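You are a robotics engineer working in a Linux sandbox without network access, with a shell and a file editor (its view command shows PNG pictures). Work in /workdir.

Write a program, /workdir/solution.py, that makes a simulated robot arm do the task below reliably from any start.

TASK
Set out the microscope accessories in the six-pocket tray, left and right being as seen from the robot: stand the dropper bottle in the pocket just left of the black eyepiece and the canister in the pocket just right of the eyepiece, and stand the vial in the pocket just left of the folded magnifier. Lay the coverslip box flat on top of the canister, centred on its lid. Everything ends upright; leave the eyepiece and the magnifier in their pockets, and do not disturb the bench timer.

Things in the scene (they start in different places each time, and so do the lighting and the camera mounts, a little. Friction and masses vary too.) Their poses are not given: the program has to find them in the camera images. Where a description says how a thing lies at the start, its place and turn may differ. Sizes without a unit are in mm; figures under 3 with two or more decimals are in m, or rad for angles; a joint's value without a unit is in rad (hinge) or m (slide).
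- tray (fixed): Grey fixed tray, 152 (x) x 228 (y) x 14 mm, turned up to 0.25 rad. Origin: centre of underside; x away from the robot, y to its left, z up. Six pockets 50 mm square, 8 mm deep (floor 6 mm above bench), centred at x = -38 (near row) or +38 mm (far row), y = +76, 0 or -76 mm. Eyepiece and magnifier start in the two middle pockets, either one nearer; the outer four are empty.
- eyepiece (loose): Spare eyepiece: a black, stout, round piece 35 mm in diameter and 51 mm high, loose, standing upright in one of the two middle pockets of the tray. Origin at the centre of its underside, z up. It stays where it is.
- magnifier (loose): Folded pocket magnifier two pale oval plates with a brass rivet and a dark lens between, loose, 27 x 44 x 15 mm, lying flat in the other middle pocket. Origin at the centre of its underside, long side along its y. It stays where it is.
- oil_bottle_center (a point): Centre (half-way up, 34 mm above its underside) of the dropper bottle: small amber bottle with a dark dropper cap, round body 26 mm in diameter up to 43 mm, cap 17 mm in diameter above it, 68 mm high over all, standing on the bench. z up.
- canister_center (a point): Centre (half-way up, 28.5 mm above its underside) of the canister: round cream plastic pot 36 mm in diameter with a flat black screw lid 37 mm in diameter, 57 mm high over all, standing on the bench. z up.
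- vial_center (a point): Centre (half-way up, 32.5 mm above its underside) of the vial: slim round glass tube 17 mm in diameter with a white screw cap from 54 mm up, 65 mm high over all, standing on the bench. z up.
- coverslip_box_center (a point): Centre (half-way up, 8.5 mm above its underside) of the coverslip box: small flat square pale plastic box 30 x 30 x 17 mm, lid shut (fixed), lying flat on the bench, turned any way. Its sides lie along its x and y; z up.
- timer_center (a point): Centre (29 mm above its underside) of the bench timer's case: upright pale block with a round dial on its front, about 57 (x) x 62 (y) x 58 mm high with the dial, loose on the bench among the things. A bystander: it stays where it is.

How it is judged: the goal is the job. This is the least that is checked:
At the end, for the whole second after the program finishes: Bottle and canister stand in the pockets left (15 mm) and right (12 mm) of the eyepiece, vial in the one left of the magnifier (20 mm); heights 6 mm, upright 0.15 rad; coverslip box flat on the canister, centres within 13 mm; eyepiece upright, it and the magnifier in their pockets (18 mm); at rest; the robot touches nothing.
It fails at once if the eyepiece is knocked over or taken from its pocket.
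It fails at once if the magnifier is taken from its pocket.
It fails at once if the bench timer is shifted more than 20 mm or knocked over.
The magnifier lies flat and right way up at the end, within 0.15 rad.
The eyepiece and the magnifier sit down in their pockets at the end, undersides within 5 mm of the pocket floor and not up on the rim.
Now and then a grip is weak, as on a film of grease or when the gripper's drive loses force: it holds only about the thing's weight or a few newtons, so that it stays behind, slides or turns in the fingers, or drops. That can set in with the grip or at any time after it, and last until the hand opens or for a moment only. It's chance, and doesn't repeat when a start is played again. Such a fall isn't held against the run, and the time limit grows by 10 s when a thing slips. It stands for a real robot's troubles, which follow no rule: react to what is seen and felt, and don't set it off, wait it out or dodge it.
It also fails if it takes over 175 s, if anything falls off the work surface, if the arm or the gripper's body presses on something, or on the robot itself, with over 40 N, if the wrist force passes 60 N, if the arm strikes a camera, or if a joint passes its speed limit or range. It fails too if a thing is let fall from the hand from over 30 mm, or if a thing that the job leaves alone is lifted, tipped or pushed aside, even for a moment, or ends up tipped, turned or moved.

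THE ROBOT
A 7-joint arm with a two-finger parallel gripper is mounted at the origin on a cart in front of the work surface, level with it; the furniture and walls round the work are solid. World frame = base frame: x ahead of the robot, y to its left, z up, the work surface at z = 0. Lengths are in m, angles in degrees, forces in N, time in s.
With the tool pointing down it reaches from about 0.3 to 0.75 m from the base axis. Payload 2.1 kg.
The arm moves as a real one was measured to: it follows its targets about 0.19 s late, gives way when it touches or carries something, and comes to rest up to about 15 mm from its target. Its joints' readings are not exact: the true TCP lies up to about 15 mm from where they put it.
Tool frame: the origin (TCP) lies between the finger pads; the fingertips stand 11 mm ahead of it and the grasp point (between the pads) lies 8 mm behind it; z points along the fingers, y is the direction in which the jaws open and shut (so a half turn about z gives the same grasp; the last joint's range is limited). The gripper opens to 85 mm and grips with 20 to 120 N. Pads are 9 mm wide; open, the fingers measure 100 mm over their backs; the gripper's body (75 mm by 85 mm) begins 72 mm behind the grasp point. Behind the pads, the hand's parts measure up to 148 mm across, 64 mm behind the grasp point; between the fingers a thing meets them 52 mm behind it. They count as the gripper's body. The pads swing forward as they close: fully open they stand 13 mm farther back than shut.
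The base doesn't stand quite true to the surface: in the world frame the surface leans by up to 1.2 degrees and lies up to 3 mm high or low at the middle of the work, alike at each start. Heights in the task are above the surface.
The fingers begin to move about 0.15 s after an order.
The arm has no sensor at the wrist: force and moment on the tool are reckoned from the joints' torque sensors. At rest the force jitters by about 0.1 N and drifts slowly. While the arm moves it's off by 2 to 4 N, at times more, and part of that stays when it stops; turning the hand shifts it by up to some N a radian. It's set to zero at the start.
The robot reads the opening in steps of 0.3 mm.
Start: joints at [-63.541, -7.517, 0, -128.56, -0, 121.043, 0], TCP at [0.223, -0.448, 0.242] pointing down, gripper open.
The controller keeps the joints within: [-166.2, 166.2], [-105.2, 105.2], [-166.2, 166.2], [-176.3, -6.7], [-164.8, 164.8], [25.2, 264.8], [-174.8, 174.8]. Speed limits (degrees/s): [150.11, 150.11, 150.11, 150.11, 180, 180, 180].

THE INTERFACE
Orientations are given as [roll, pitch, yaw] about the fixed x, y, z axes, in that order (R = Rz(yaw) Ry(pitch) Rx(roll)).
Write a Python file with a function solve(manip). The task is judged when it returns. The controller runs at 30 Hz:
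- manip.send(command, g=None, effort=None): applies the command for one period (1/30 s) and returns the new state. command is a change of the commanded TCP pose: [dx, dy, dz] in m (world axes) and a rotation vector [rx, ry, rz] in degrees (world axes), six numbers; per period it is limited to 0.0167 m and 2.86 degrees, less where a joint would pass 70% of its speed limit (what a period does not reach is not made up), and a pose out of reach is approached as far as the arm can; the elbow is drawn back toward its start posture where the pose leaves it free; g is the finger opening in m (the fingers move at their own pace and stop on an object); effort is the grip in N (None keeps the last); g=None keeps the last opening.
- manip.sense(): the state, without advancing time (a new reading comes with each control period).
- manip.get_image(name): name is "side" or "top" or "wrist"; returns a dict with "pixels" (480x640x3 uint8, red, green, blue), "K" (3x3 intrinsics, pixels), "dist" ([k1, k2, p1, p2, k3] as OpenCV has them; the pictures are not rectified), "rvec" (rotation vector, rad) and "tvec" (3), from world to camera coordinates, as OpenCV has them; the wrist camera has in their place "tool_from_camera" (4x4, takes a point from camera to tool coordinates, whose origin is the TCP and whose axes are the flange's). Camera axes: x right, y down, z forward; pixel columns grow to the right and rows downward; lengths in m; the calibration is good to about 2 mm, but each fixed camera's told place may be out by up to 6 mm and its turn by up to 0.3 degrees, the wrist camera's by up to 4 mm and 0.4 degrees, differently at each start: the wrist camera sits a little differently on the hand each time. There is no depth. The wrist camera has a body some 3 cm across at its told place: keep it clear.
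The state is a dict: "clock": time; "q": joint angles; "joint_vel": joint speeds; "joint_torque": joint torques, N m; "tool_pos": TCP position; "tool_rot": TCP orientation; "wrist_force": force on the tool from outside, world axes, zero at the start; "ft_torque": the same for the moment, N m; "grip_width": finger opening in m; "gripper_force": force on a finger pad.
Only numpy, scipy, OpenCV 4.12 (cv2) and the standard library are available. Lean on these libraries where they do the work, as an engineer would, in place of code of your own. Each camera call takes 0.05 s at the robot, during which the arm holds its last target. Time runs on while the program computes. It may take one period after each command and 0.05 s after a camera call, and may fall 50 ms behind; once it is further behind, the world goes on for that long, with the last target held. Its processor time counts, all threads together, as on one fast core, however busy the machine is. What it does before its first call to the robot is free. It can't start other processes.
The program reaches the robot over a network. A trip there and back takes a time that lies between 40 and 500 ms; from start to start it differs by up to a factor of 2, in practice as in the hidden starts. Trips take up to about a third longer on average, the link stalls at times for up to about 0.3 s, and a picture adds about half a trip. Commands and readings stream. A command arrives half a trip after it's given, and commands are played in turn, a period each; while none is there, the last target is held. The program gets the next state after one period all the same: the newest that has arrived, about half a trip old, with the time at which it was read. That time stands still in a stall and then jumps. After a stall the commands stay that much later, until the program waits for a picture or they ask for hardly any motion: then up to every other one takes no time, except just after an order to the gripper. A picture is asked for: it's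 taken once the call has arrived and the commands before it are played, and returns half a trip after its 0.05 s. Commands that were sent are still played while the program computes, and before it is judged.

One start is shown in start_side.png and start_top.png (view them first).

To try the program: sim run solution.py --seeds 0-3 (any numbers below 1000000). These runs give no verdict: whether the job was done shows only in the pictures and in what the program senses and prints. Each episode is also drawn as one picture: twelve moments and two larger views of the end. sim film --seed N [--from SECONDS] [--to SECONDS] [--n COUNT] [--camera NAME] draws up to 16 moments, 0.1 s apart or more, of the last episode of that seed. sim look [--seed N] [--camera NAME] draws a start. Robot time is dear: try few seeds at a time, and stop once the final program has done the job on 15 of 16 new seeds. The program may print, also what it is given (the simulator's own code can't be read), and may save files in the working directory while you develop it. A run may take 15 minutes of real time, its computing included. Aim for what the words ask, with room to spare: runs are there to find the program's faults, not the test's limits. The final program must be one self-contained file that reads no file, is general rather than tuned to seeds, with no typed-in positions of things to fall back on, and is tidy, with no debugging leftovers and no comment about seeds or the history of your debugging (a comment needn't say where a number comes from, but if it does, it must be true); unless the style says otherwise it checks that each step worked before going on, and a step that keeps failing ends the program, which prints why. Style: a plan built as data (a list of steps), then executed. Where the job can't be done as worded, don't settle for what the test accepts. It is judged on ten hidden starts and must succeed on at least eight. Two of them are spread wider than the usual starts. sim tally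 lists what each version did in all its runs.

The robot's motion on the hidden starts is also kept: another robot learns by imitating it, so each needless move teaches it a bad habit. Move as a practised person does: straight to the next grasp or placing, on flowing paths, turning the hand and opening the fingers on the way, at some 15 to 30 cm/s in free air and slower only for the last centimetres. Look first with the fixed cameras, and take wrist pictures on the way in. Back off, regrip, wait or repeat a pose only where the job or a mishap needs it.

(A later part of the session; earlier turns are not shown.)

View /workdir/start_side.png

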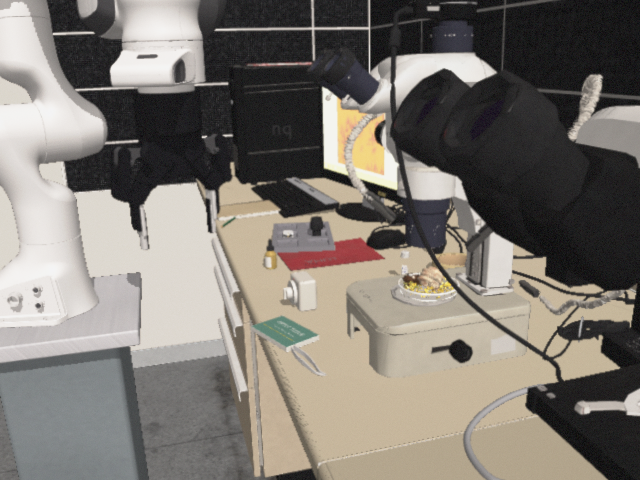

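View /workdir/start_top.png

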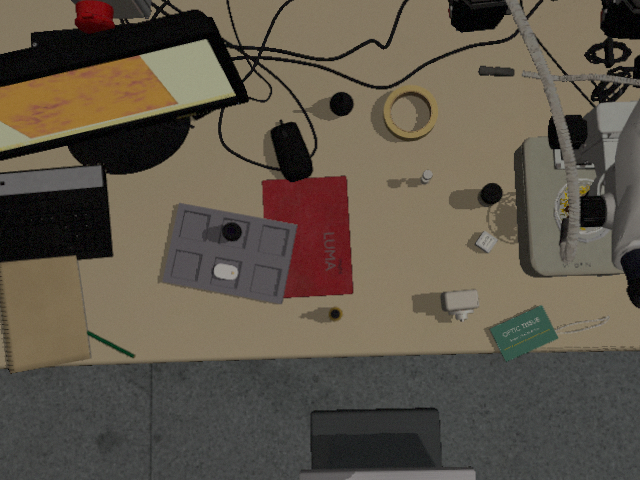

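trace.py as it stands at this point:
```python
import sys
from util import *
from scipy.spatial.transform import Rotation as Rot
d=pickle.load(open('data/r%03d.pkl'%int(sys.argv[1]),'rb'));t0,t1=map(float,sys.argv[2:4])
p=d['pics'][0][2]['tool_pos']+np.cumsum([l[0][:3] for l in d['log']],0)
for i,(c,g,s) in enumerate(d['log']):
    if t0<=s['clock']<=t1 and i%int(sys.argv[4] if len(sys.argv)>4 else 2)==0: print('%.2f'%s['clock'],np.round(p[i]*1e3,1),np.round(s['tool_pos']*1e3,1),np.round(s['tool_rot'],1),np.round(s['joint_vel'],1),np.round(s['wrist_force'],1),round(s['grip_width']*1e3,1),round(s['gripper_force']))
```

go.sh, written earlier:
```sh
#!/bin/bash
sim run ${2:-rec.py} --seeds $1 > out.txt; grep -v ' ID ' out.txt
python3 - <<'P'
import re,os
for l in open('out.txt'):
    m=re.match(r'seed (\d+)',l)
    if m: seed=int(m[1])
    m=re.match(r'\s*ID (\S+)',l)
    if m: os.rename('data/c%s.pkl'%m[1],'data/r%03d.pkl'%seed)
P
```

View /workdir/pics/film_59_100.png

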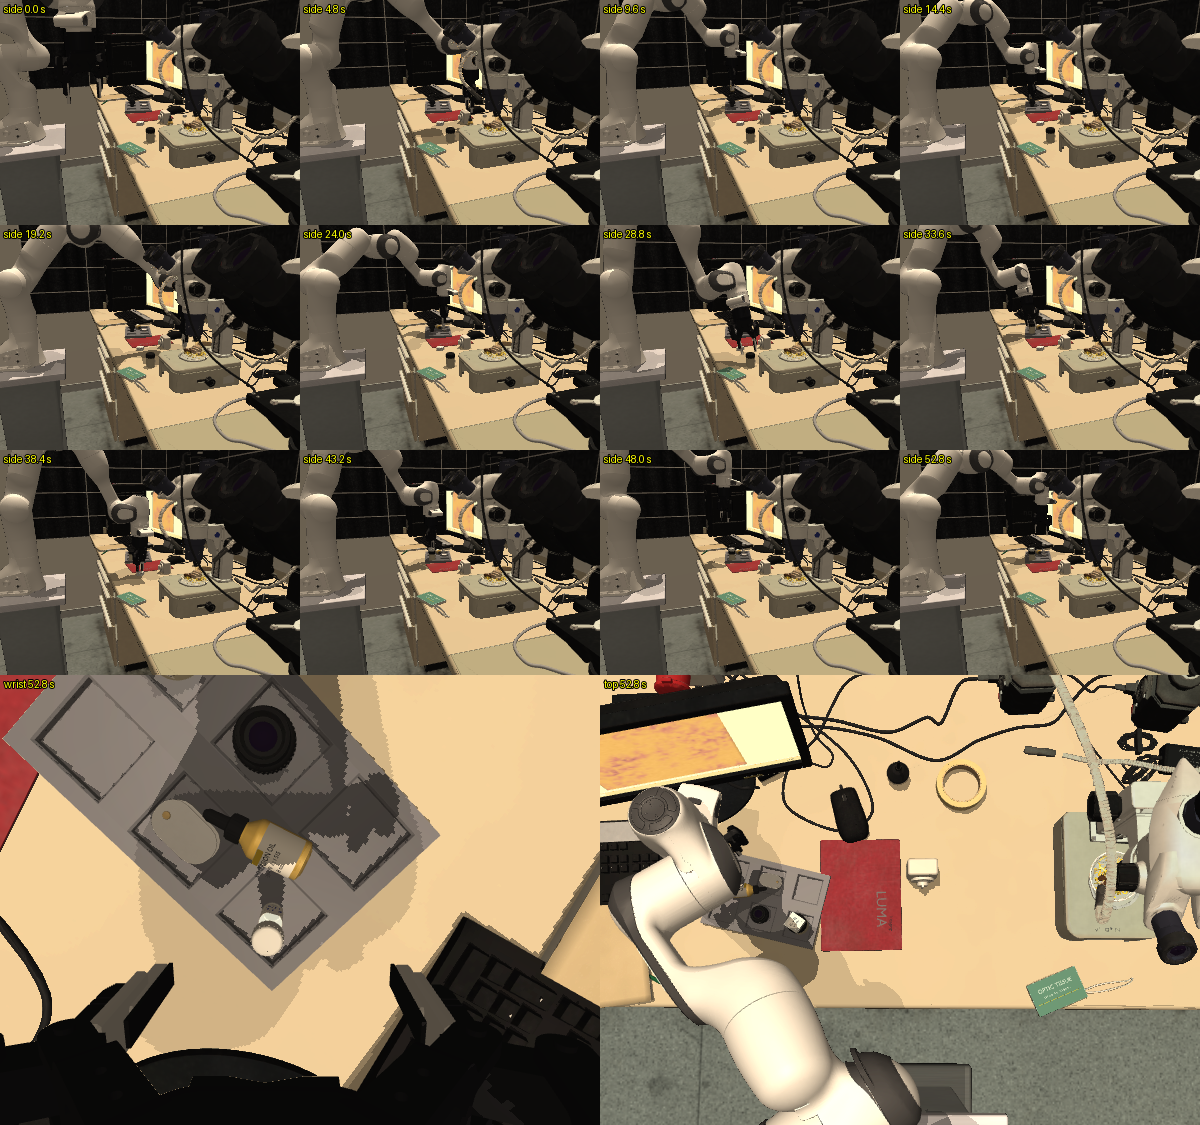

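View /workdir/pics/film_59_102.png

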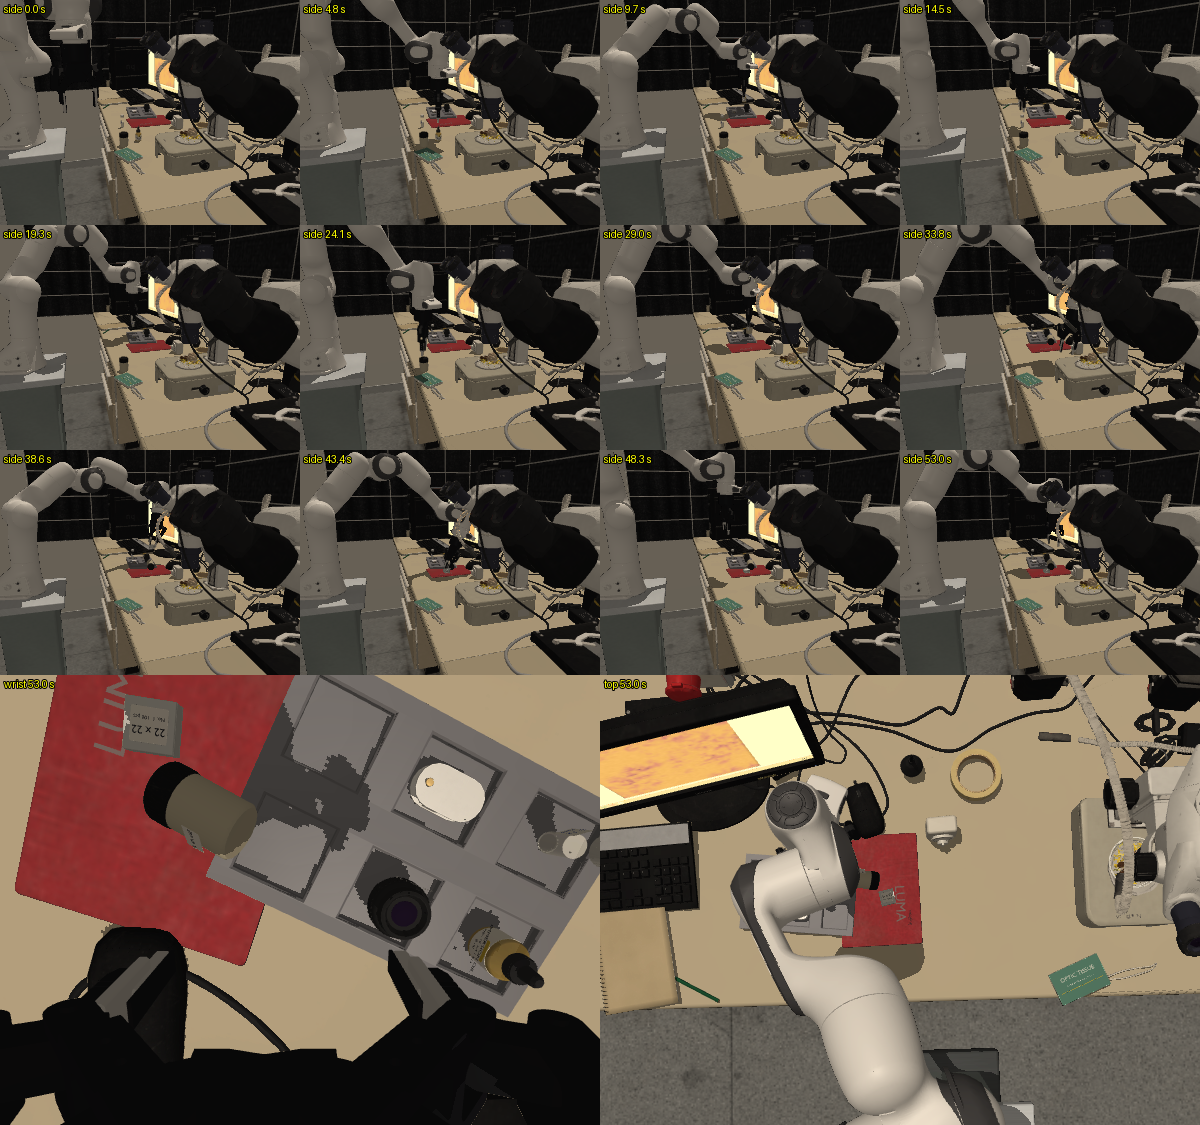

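```bash
cd /workdir && sim film --seed 100 --from 9 --to 15.5 --n 16 --camera wrist; sim film --seed 102 --from 29.5 --to 33 --n 16 --camera wrist
```

```text
picture: /workdir/pics/part_5_100.png
picture: /workdir/pics/part_6_102.png
```

View /workdir/pics/part_5_100.png

View /workdir/pics/part_6_102.png

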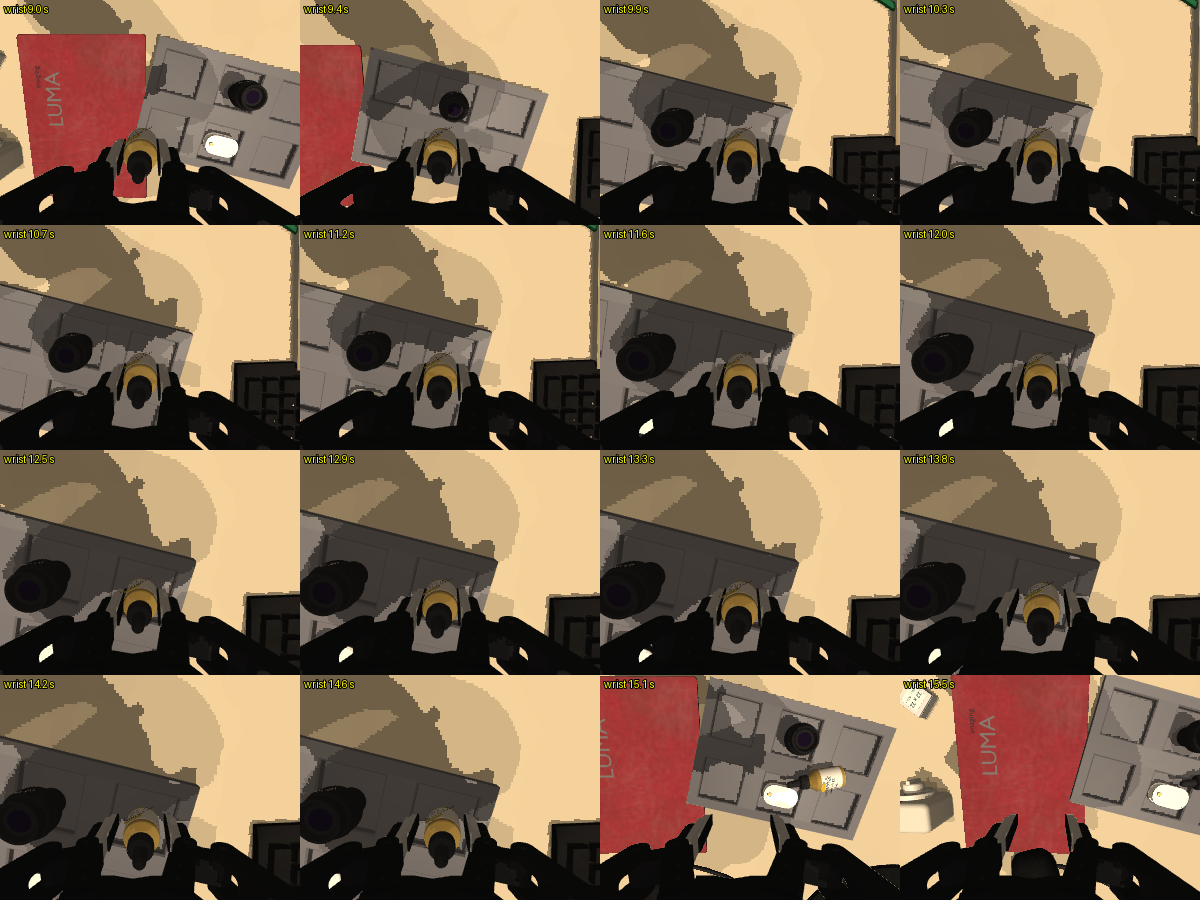

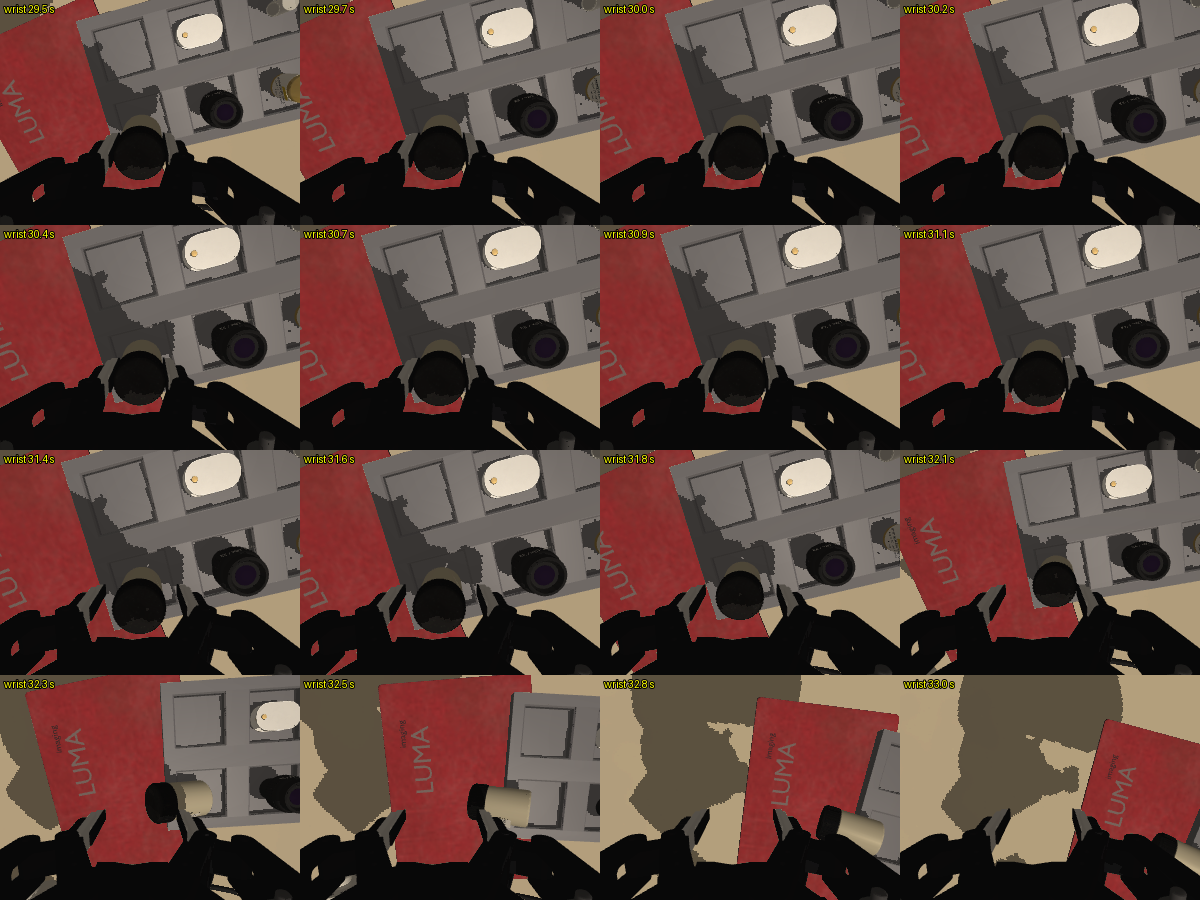

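```bash
cd /workdir && ./go.sh 100,102 2>&1 | tail -30; python3 trace.py 102 29.5 34 2 | sed -E 's/\] \[([^]]*)\] \[([^]]*)\] \[[^]]*\]/] [\1] [\2]/'
```

```text
seed 100: ran (45.56 s, 0.88 s of it while the program computed)
  peaks (forces smoothed over 0.04 s; joint_speed as a share of its limit): {'wrist_N': 6.88, 'joint_speed': 0.47}
  printed:
     11.9 s: placed the bottle
     22.3 s: placed the vial
     33.0 s: placed the canister
     41.5 s: placed the box
    Done: the top camera shows everything in its place.
seed 102: ran (45.02 s, 0.77 s of it while the program computed)
  peaks (forces smoothed over 0.04 s; joint_speed as a share of its limit): {'wrist_N': 7.26, 'joint_speed': 0.33}
  printed:
     11.2 s: placed the bottle
     20.6 s: placed the vial
     30.2 s: placed the canister
     40.0 s: placed the box
    Done: the top camera shows everything in its place.
seed 100 drawn, picture: /workdir/pics/film_61_100.png
seed 102 drawn, picture: /workdir/pics/film_61_102.png
2 run
29.51 [621.8 213.6  39.4] [613.4 208.5  45.9] [180.    0.1 -20.3] [ 0.6  0.2 -2.2] 35.9 30
29.57 [622.4 214.1  38.1] [613.6 208.6  45.1] [180.    0.1 -20.3] [ 0.8  0.3 -1.7] 35.9 30
29.64 [621.8 214.1  37. ] [613.8 208.6  44.6] [-180.     0.   -20.3] [ 0.7  0.4 -1.3] 35.9 30
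29.70 [621.2 213.9  35.9] [613.9 208.7  43.9] [-180.    -0.   -20.3] [ 0.6  0.4 -1.1] 35.9 30
29.77 [620.4 213.6  34.9] [613.9 208.7  42.6] [-180.    -0.   -20.3] [ 0.5  0.4 -1.4] 35.9 30
29.83 [620.1 213.4  33.7] [613.9 208.6  41.3] [180.   -0.  -20.2] [ 0.6  0.5 -1.3] 35.9 30
29.91 [620.4 213.5  32.4] [613.9 208.7  40.1] [180.   -0.  -20.2] [ 1.3  0.4 -0.6] 35.9 30
29.98 [619.6 213.2  31.4] [614.4 208.9  40.1] [-180.    -0.1  -20.2] [-0.1 -0.1  1.3] 35.9 30
30.03 [617.9 212.5  32.2] [614.4 208.9  40.1] [-180.    -0.1  -20.2] [ 0.1 -0.2  1.7] 35.9 30
30.10 [612.6 210.6  40.2] [614.4 208.9  40.1] [-180.    -0.1  -20.2] [-0.2 -0.3  2.9] 35.9 30
30.18 [607.2 208.8  48.1] [614.4 208.9  40.1] [-180.    -0.1  -20.1] [-0.6 -0.4  4.1] 35.9 31
30.24 [607.2 208.8  50.8] [614.4 208.9  40. ] [-180.    -0.1  -20.1] [-1.  -0.6  5. ] 35.9 31
30.30 [608.  209.1  45.5] [614.4 208.8  40. ] [-180.    -0.1  -20.1] [-1.2 -0.6  5.8] 35.9 31
30.38 [608.  209.1  52.2] [614.5 208.9  40.1] [-180.    -0.1  -20.1] [-0.1 -0.3  3. ] 35.9 31
30.43 [607.3 209.   61.5] [614.2 208.8  39.9] [-180.    -0.1  -20.1] [ 0.7 -0.2 -0.7] 43.2 0
30.50 [606.9 209.2  74.8] [614.2 208.7  40. ] [-180.    -0.1  -20.1] [ 1.1  0.  -0.8] 53.2 0
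30.57 [608.7 209.9  77.2] [614.3 208.8  40.6] [-180.    -0.1  -20.1] [ 1.5  0.1 -0.3] 58.8 0
30.63 [610.7 209.   77. ] [614.4 208.8  40.9] [-180.    -0.1  -20.2] [ 1.7  0.1 -0.7] 59.1 0
30.71 [608.5 200.8  78.5] [614.1 208.7  41.6] [-180.    -0.   -20.2] [ 1.5  0.2 -1.4] 59.1 0
30.77 [604.6 189.6  83. ] [613.8 208.7  44.5] [180.    0.  -20.2] [ 0.9 -0.3 -2.2] 59.1 0
30.84 [603.6 177.3  85. ] [613.6 208.7  50.7] [180.    0.1 -20.2] [ 1.5 -1.1 -2. ] 59.1 0
30.90 [602.2 165.8  83.2] [613.7 208.7  57.6] [180.    0.1 -20.3] [ 1.1 -0.8 -0.5] 59.1 0
30.98 [600.7 152.6  85. ] [613.8 208.4  65.8] [-180.     0.   -20.1] [-0.3 -0.2  0.4] 59.1 0
31.03 [599.6 140.2  84.8] [613.8 206.8  70.5] [-180.     0.1  -19.7] [-0.5 -0.2 -0.7] 59.1 0
31.11 [598.9 129.1  85. ] [613.4 201.6  74.9] [180.    0.4 -18.7] [-0.5  1.  -0.6] 59.1 0
31.18 [602.1 118.4  87.6] [612.7 193.4  77.4] [179.9   0.9 -17.2] [0.7 1.2 0.8] 59.1 0
31.23 [604.3  99.3  87.8] [611.9 183.3  78.4] [179.9   1.5 -15.6] [0.1 0.8 1.2] 59.1 0
31.30 [604.7  80.9  86.3] [610.9 169.2  78.8] [179.9   2.3 -13.4] [ 0.1 -0.2  0. ] 59.1 0
31.37 [607.3  67.6  81.9] [610.  153.7  78.8] [179.9   3.1 -11.1] [ 0.7 -0.3  0.4] 59.1 0
31.44 [606.1  53.   82.6] [609.  136.4  78.6] [179.9   4.1  -8.5] [ 2.   0.9 -0.5] 59.1 0
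31.51 [604.9  38.4  83.3] [607.6 122.1  78.6] [179.9   4.9  -6.2] [ 1.1  1.6 -0.9] 59.1 0
31.57 [603.7  23.8  83.9] [606.3 108.8  79.1] [180.    5.8  -3.8] [ 1.1  0.4 -0.8] 59.1 0
31.63 [602.5   9.2  84.4] [605.2  96.8  79.9] [180.    6.5  -1.6] [-0.2 -0.1 -0.4] 59.1 0
31.70 [601.2  -5.4  84.8] [603.9  82.8  81. ] [179.9   7.4   1. ] [0.  0.3 0. ] 59.1 0
31.77 [599.8 -20.3  85.2] [602.8  68.8  81.9] [179.9   8.3   3.6] [ 0.1 -0.5 -0.6] 59.1 0
31.83 [598.3 -35.5  85.7] [601.7  54.6  82.7] [179.9   9.2   6.3] [-0.2 -0.6  0. ] 59.1 0
31.90 [596.8 -50.8  86.1] [600.6  40.3  83.3] [179.9  10.1   9. ] [ 0.5 -0.5 -0. ] 52.6 0
31.97 [595.2 -66.3  86.5] [599.4  25.9  83.8] [179.9  11.   11.8] [1.  0.2 0.9] 52.0 0
32.03 [593.6 -82.1  86.9] [598.2  11.5  84.1] [179.8  12.   14.5] [ 1.   0.3 -1. ] 52.0 0
32.11 [591.9 -98.4  87.3] [596.9  -4.8  84.4] [179.8  13.   17.5] [-0.2  0.6  0.1] 52.0 0
32.17 [ 590.3 -115.1   87.7] [595.6 -19.5  84.6] [179.8  13.9  20.2] [ 0.4 -0.5  0.1] 52.0 0
32.24 [ 588.7 -132.7   87.9] [594.4 -34.3  84.8] [179.8  14.8  22.8] [-0.5 -0.   0.9] 52.0 0
32.30 [ 590.9 -151.4   85.6] [593.3 -47.4  85. ] [179.8  15.6  25. ] [-0.1  0.5 -1. ] 52.0 0
32.38 [ 590.7 -168.3   81.3] [591.8 -64.5  85.2] [179.8  16.6  27.8] [ 0.5  0.5 -1.1] 52.0 0
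32.43 [ 590.1 -180.9   75.3] [590.7 -78.2  85.3] [179.8  17.3  29.8] [ 0.2 -0.9 -1.5] 52.0 0
32.51 [ 589.8 -189.    68.1] [589.1 -96.2  85.5] [179.7  18.2  32.3] [ 0.  -0.1 -0.4] 52.0 0
32.58 [ 589.2 -193.7   63.7] [ 587.7 -112.7   85.7] [179.7  18.9  34.2] [-0.5  1.   0.4] 52.0 0
32.63 [ 588.3 -197.2   61.7] [ 586.2 -127.6   85.8] [179.8  19.4  35.6] [-0.2  0.4  0. ] 52.0 0
32.70 [ 587.3 -198.1   62.7] [ 584.9 -144.9   85.1] [179.8  19.8  36.8] [1.  0.1 0. ] 52.0 0
32.77 [ 586.4 -198.5   63.7] [ 583.3 -163.3   82.6] [179.8  20.1  37.8] [ 1.7 -0.4 -0. ] 52.0 0
32.83 [ 585.3 -199.1   63.5] [ 582.1 -175.3   78.9] [179.8  20.2  38.4] [ 1.4 -0.1  1.1] 52.0 0
32.91 [ 583.4 -199.5   62.6] [ 580.6 -186.5   72.5] [179.9  20.4  38.8] [1.2 0.1 0.4] 52.0 0
32.98 [ 582.  -199.4   63. ] [ 579.5 -192.4   66.7] [-180.    20.5   39. ] [ 0.3  0.2 -0.5] 52.0 0
33.04 [ 582.  -199.2   63. ] [ 578.8 -195.1   62.3] [-179.9   20.6   39.1] [-0.1 -0.5 -0. ] 52.0 0
33.49 [ 583.3 -204.1   58.7] [ 578.8 -195.8   60. ] [-179.9   20.6   39.2] [ 0.3 -0.  -0.2] 52.0 0
33.56 [ 581.4 -207.    52.3] [ 578.8 -195.8   60. ] [-179.9   20.6   39.2] [ 0.3 -0.  -0.1] 52.0 0
33.62 [ 575.6 -208.    43.2] [ 578.8 -195.8   60. ] [-179.9   20.6   39.2] [ 0.3 -0.  -0.1] 52.0 0
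33.68 [ 573.5 -208.5   35.4] [ 578.8 -195.8   60. ] [-179.9   20.6   39.2] [ 0.3 -0.1 -0.1] 52.0 0
33.75 [ 571.  -210.6   28.7] [ 578.8 -195.8   60. ] [-179.9   20.6   39.2] [ 0.3 -0.1 -0.2] 52.0 0
33.82 [ 569.  -213.6   23. ] [ 578.8 -196.5   59.8] [-179.9   20.6   39.2] [0.1 0.6 0.1] 52.0 0
33.89 [ 567.6 -215.5   19.3] [ 578.8 -198.8   57.9] [180.   20.6  39.2] [1.  0.5 0.7] 52.0 0
33.95 [ 567.2 -215.1   18.8] [ 577.9 -200.9   54.3] [179.9  20.6  39.1] [1.2 0.  0.9] 52.0 0
```

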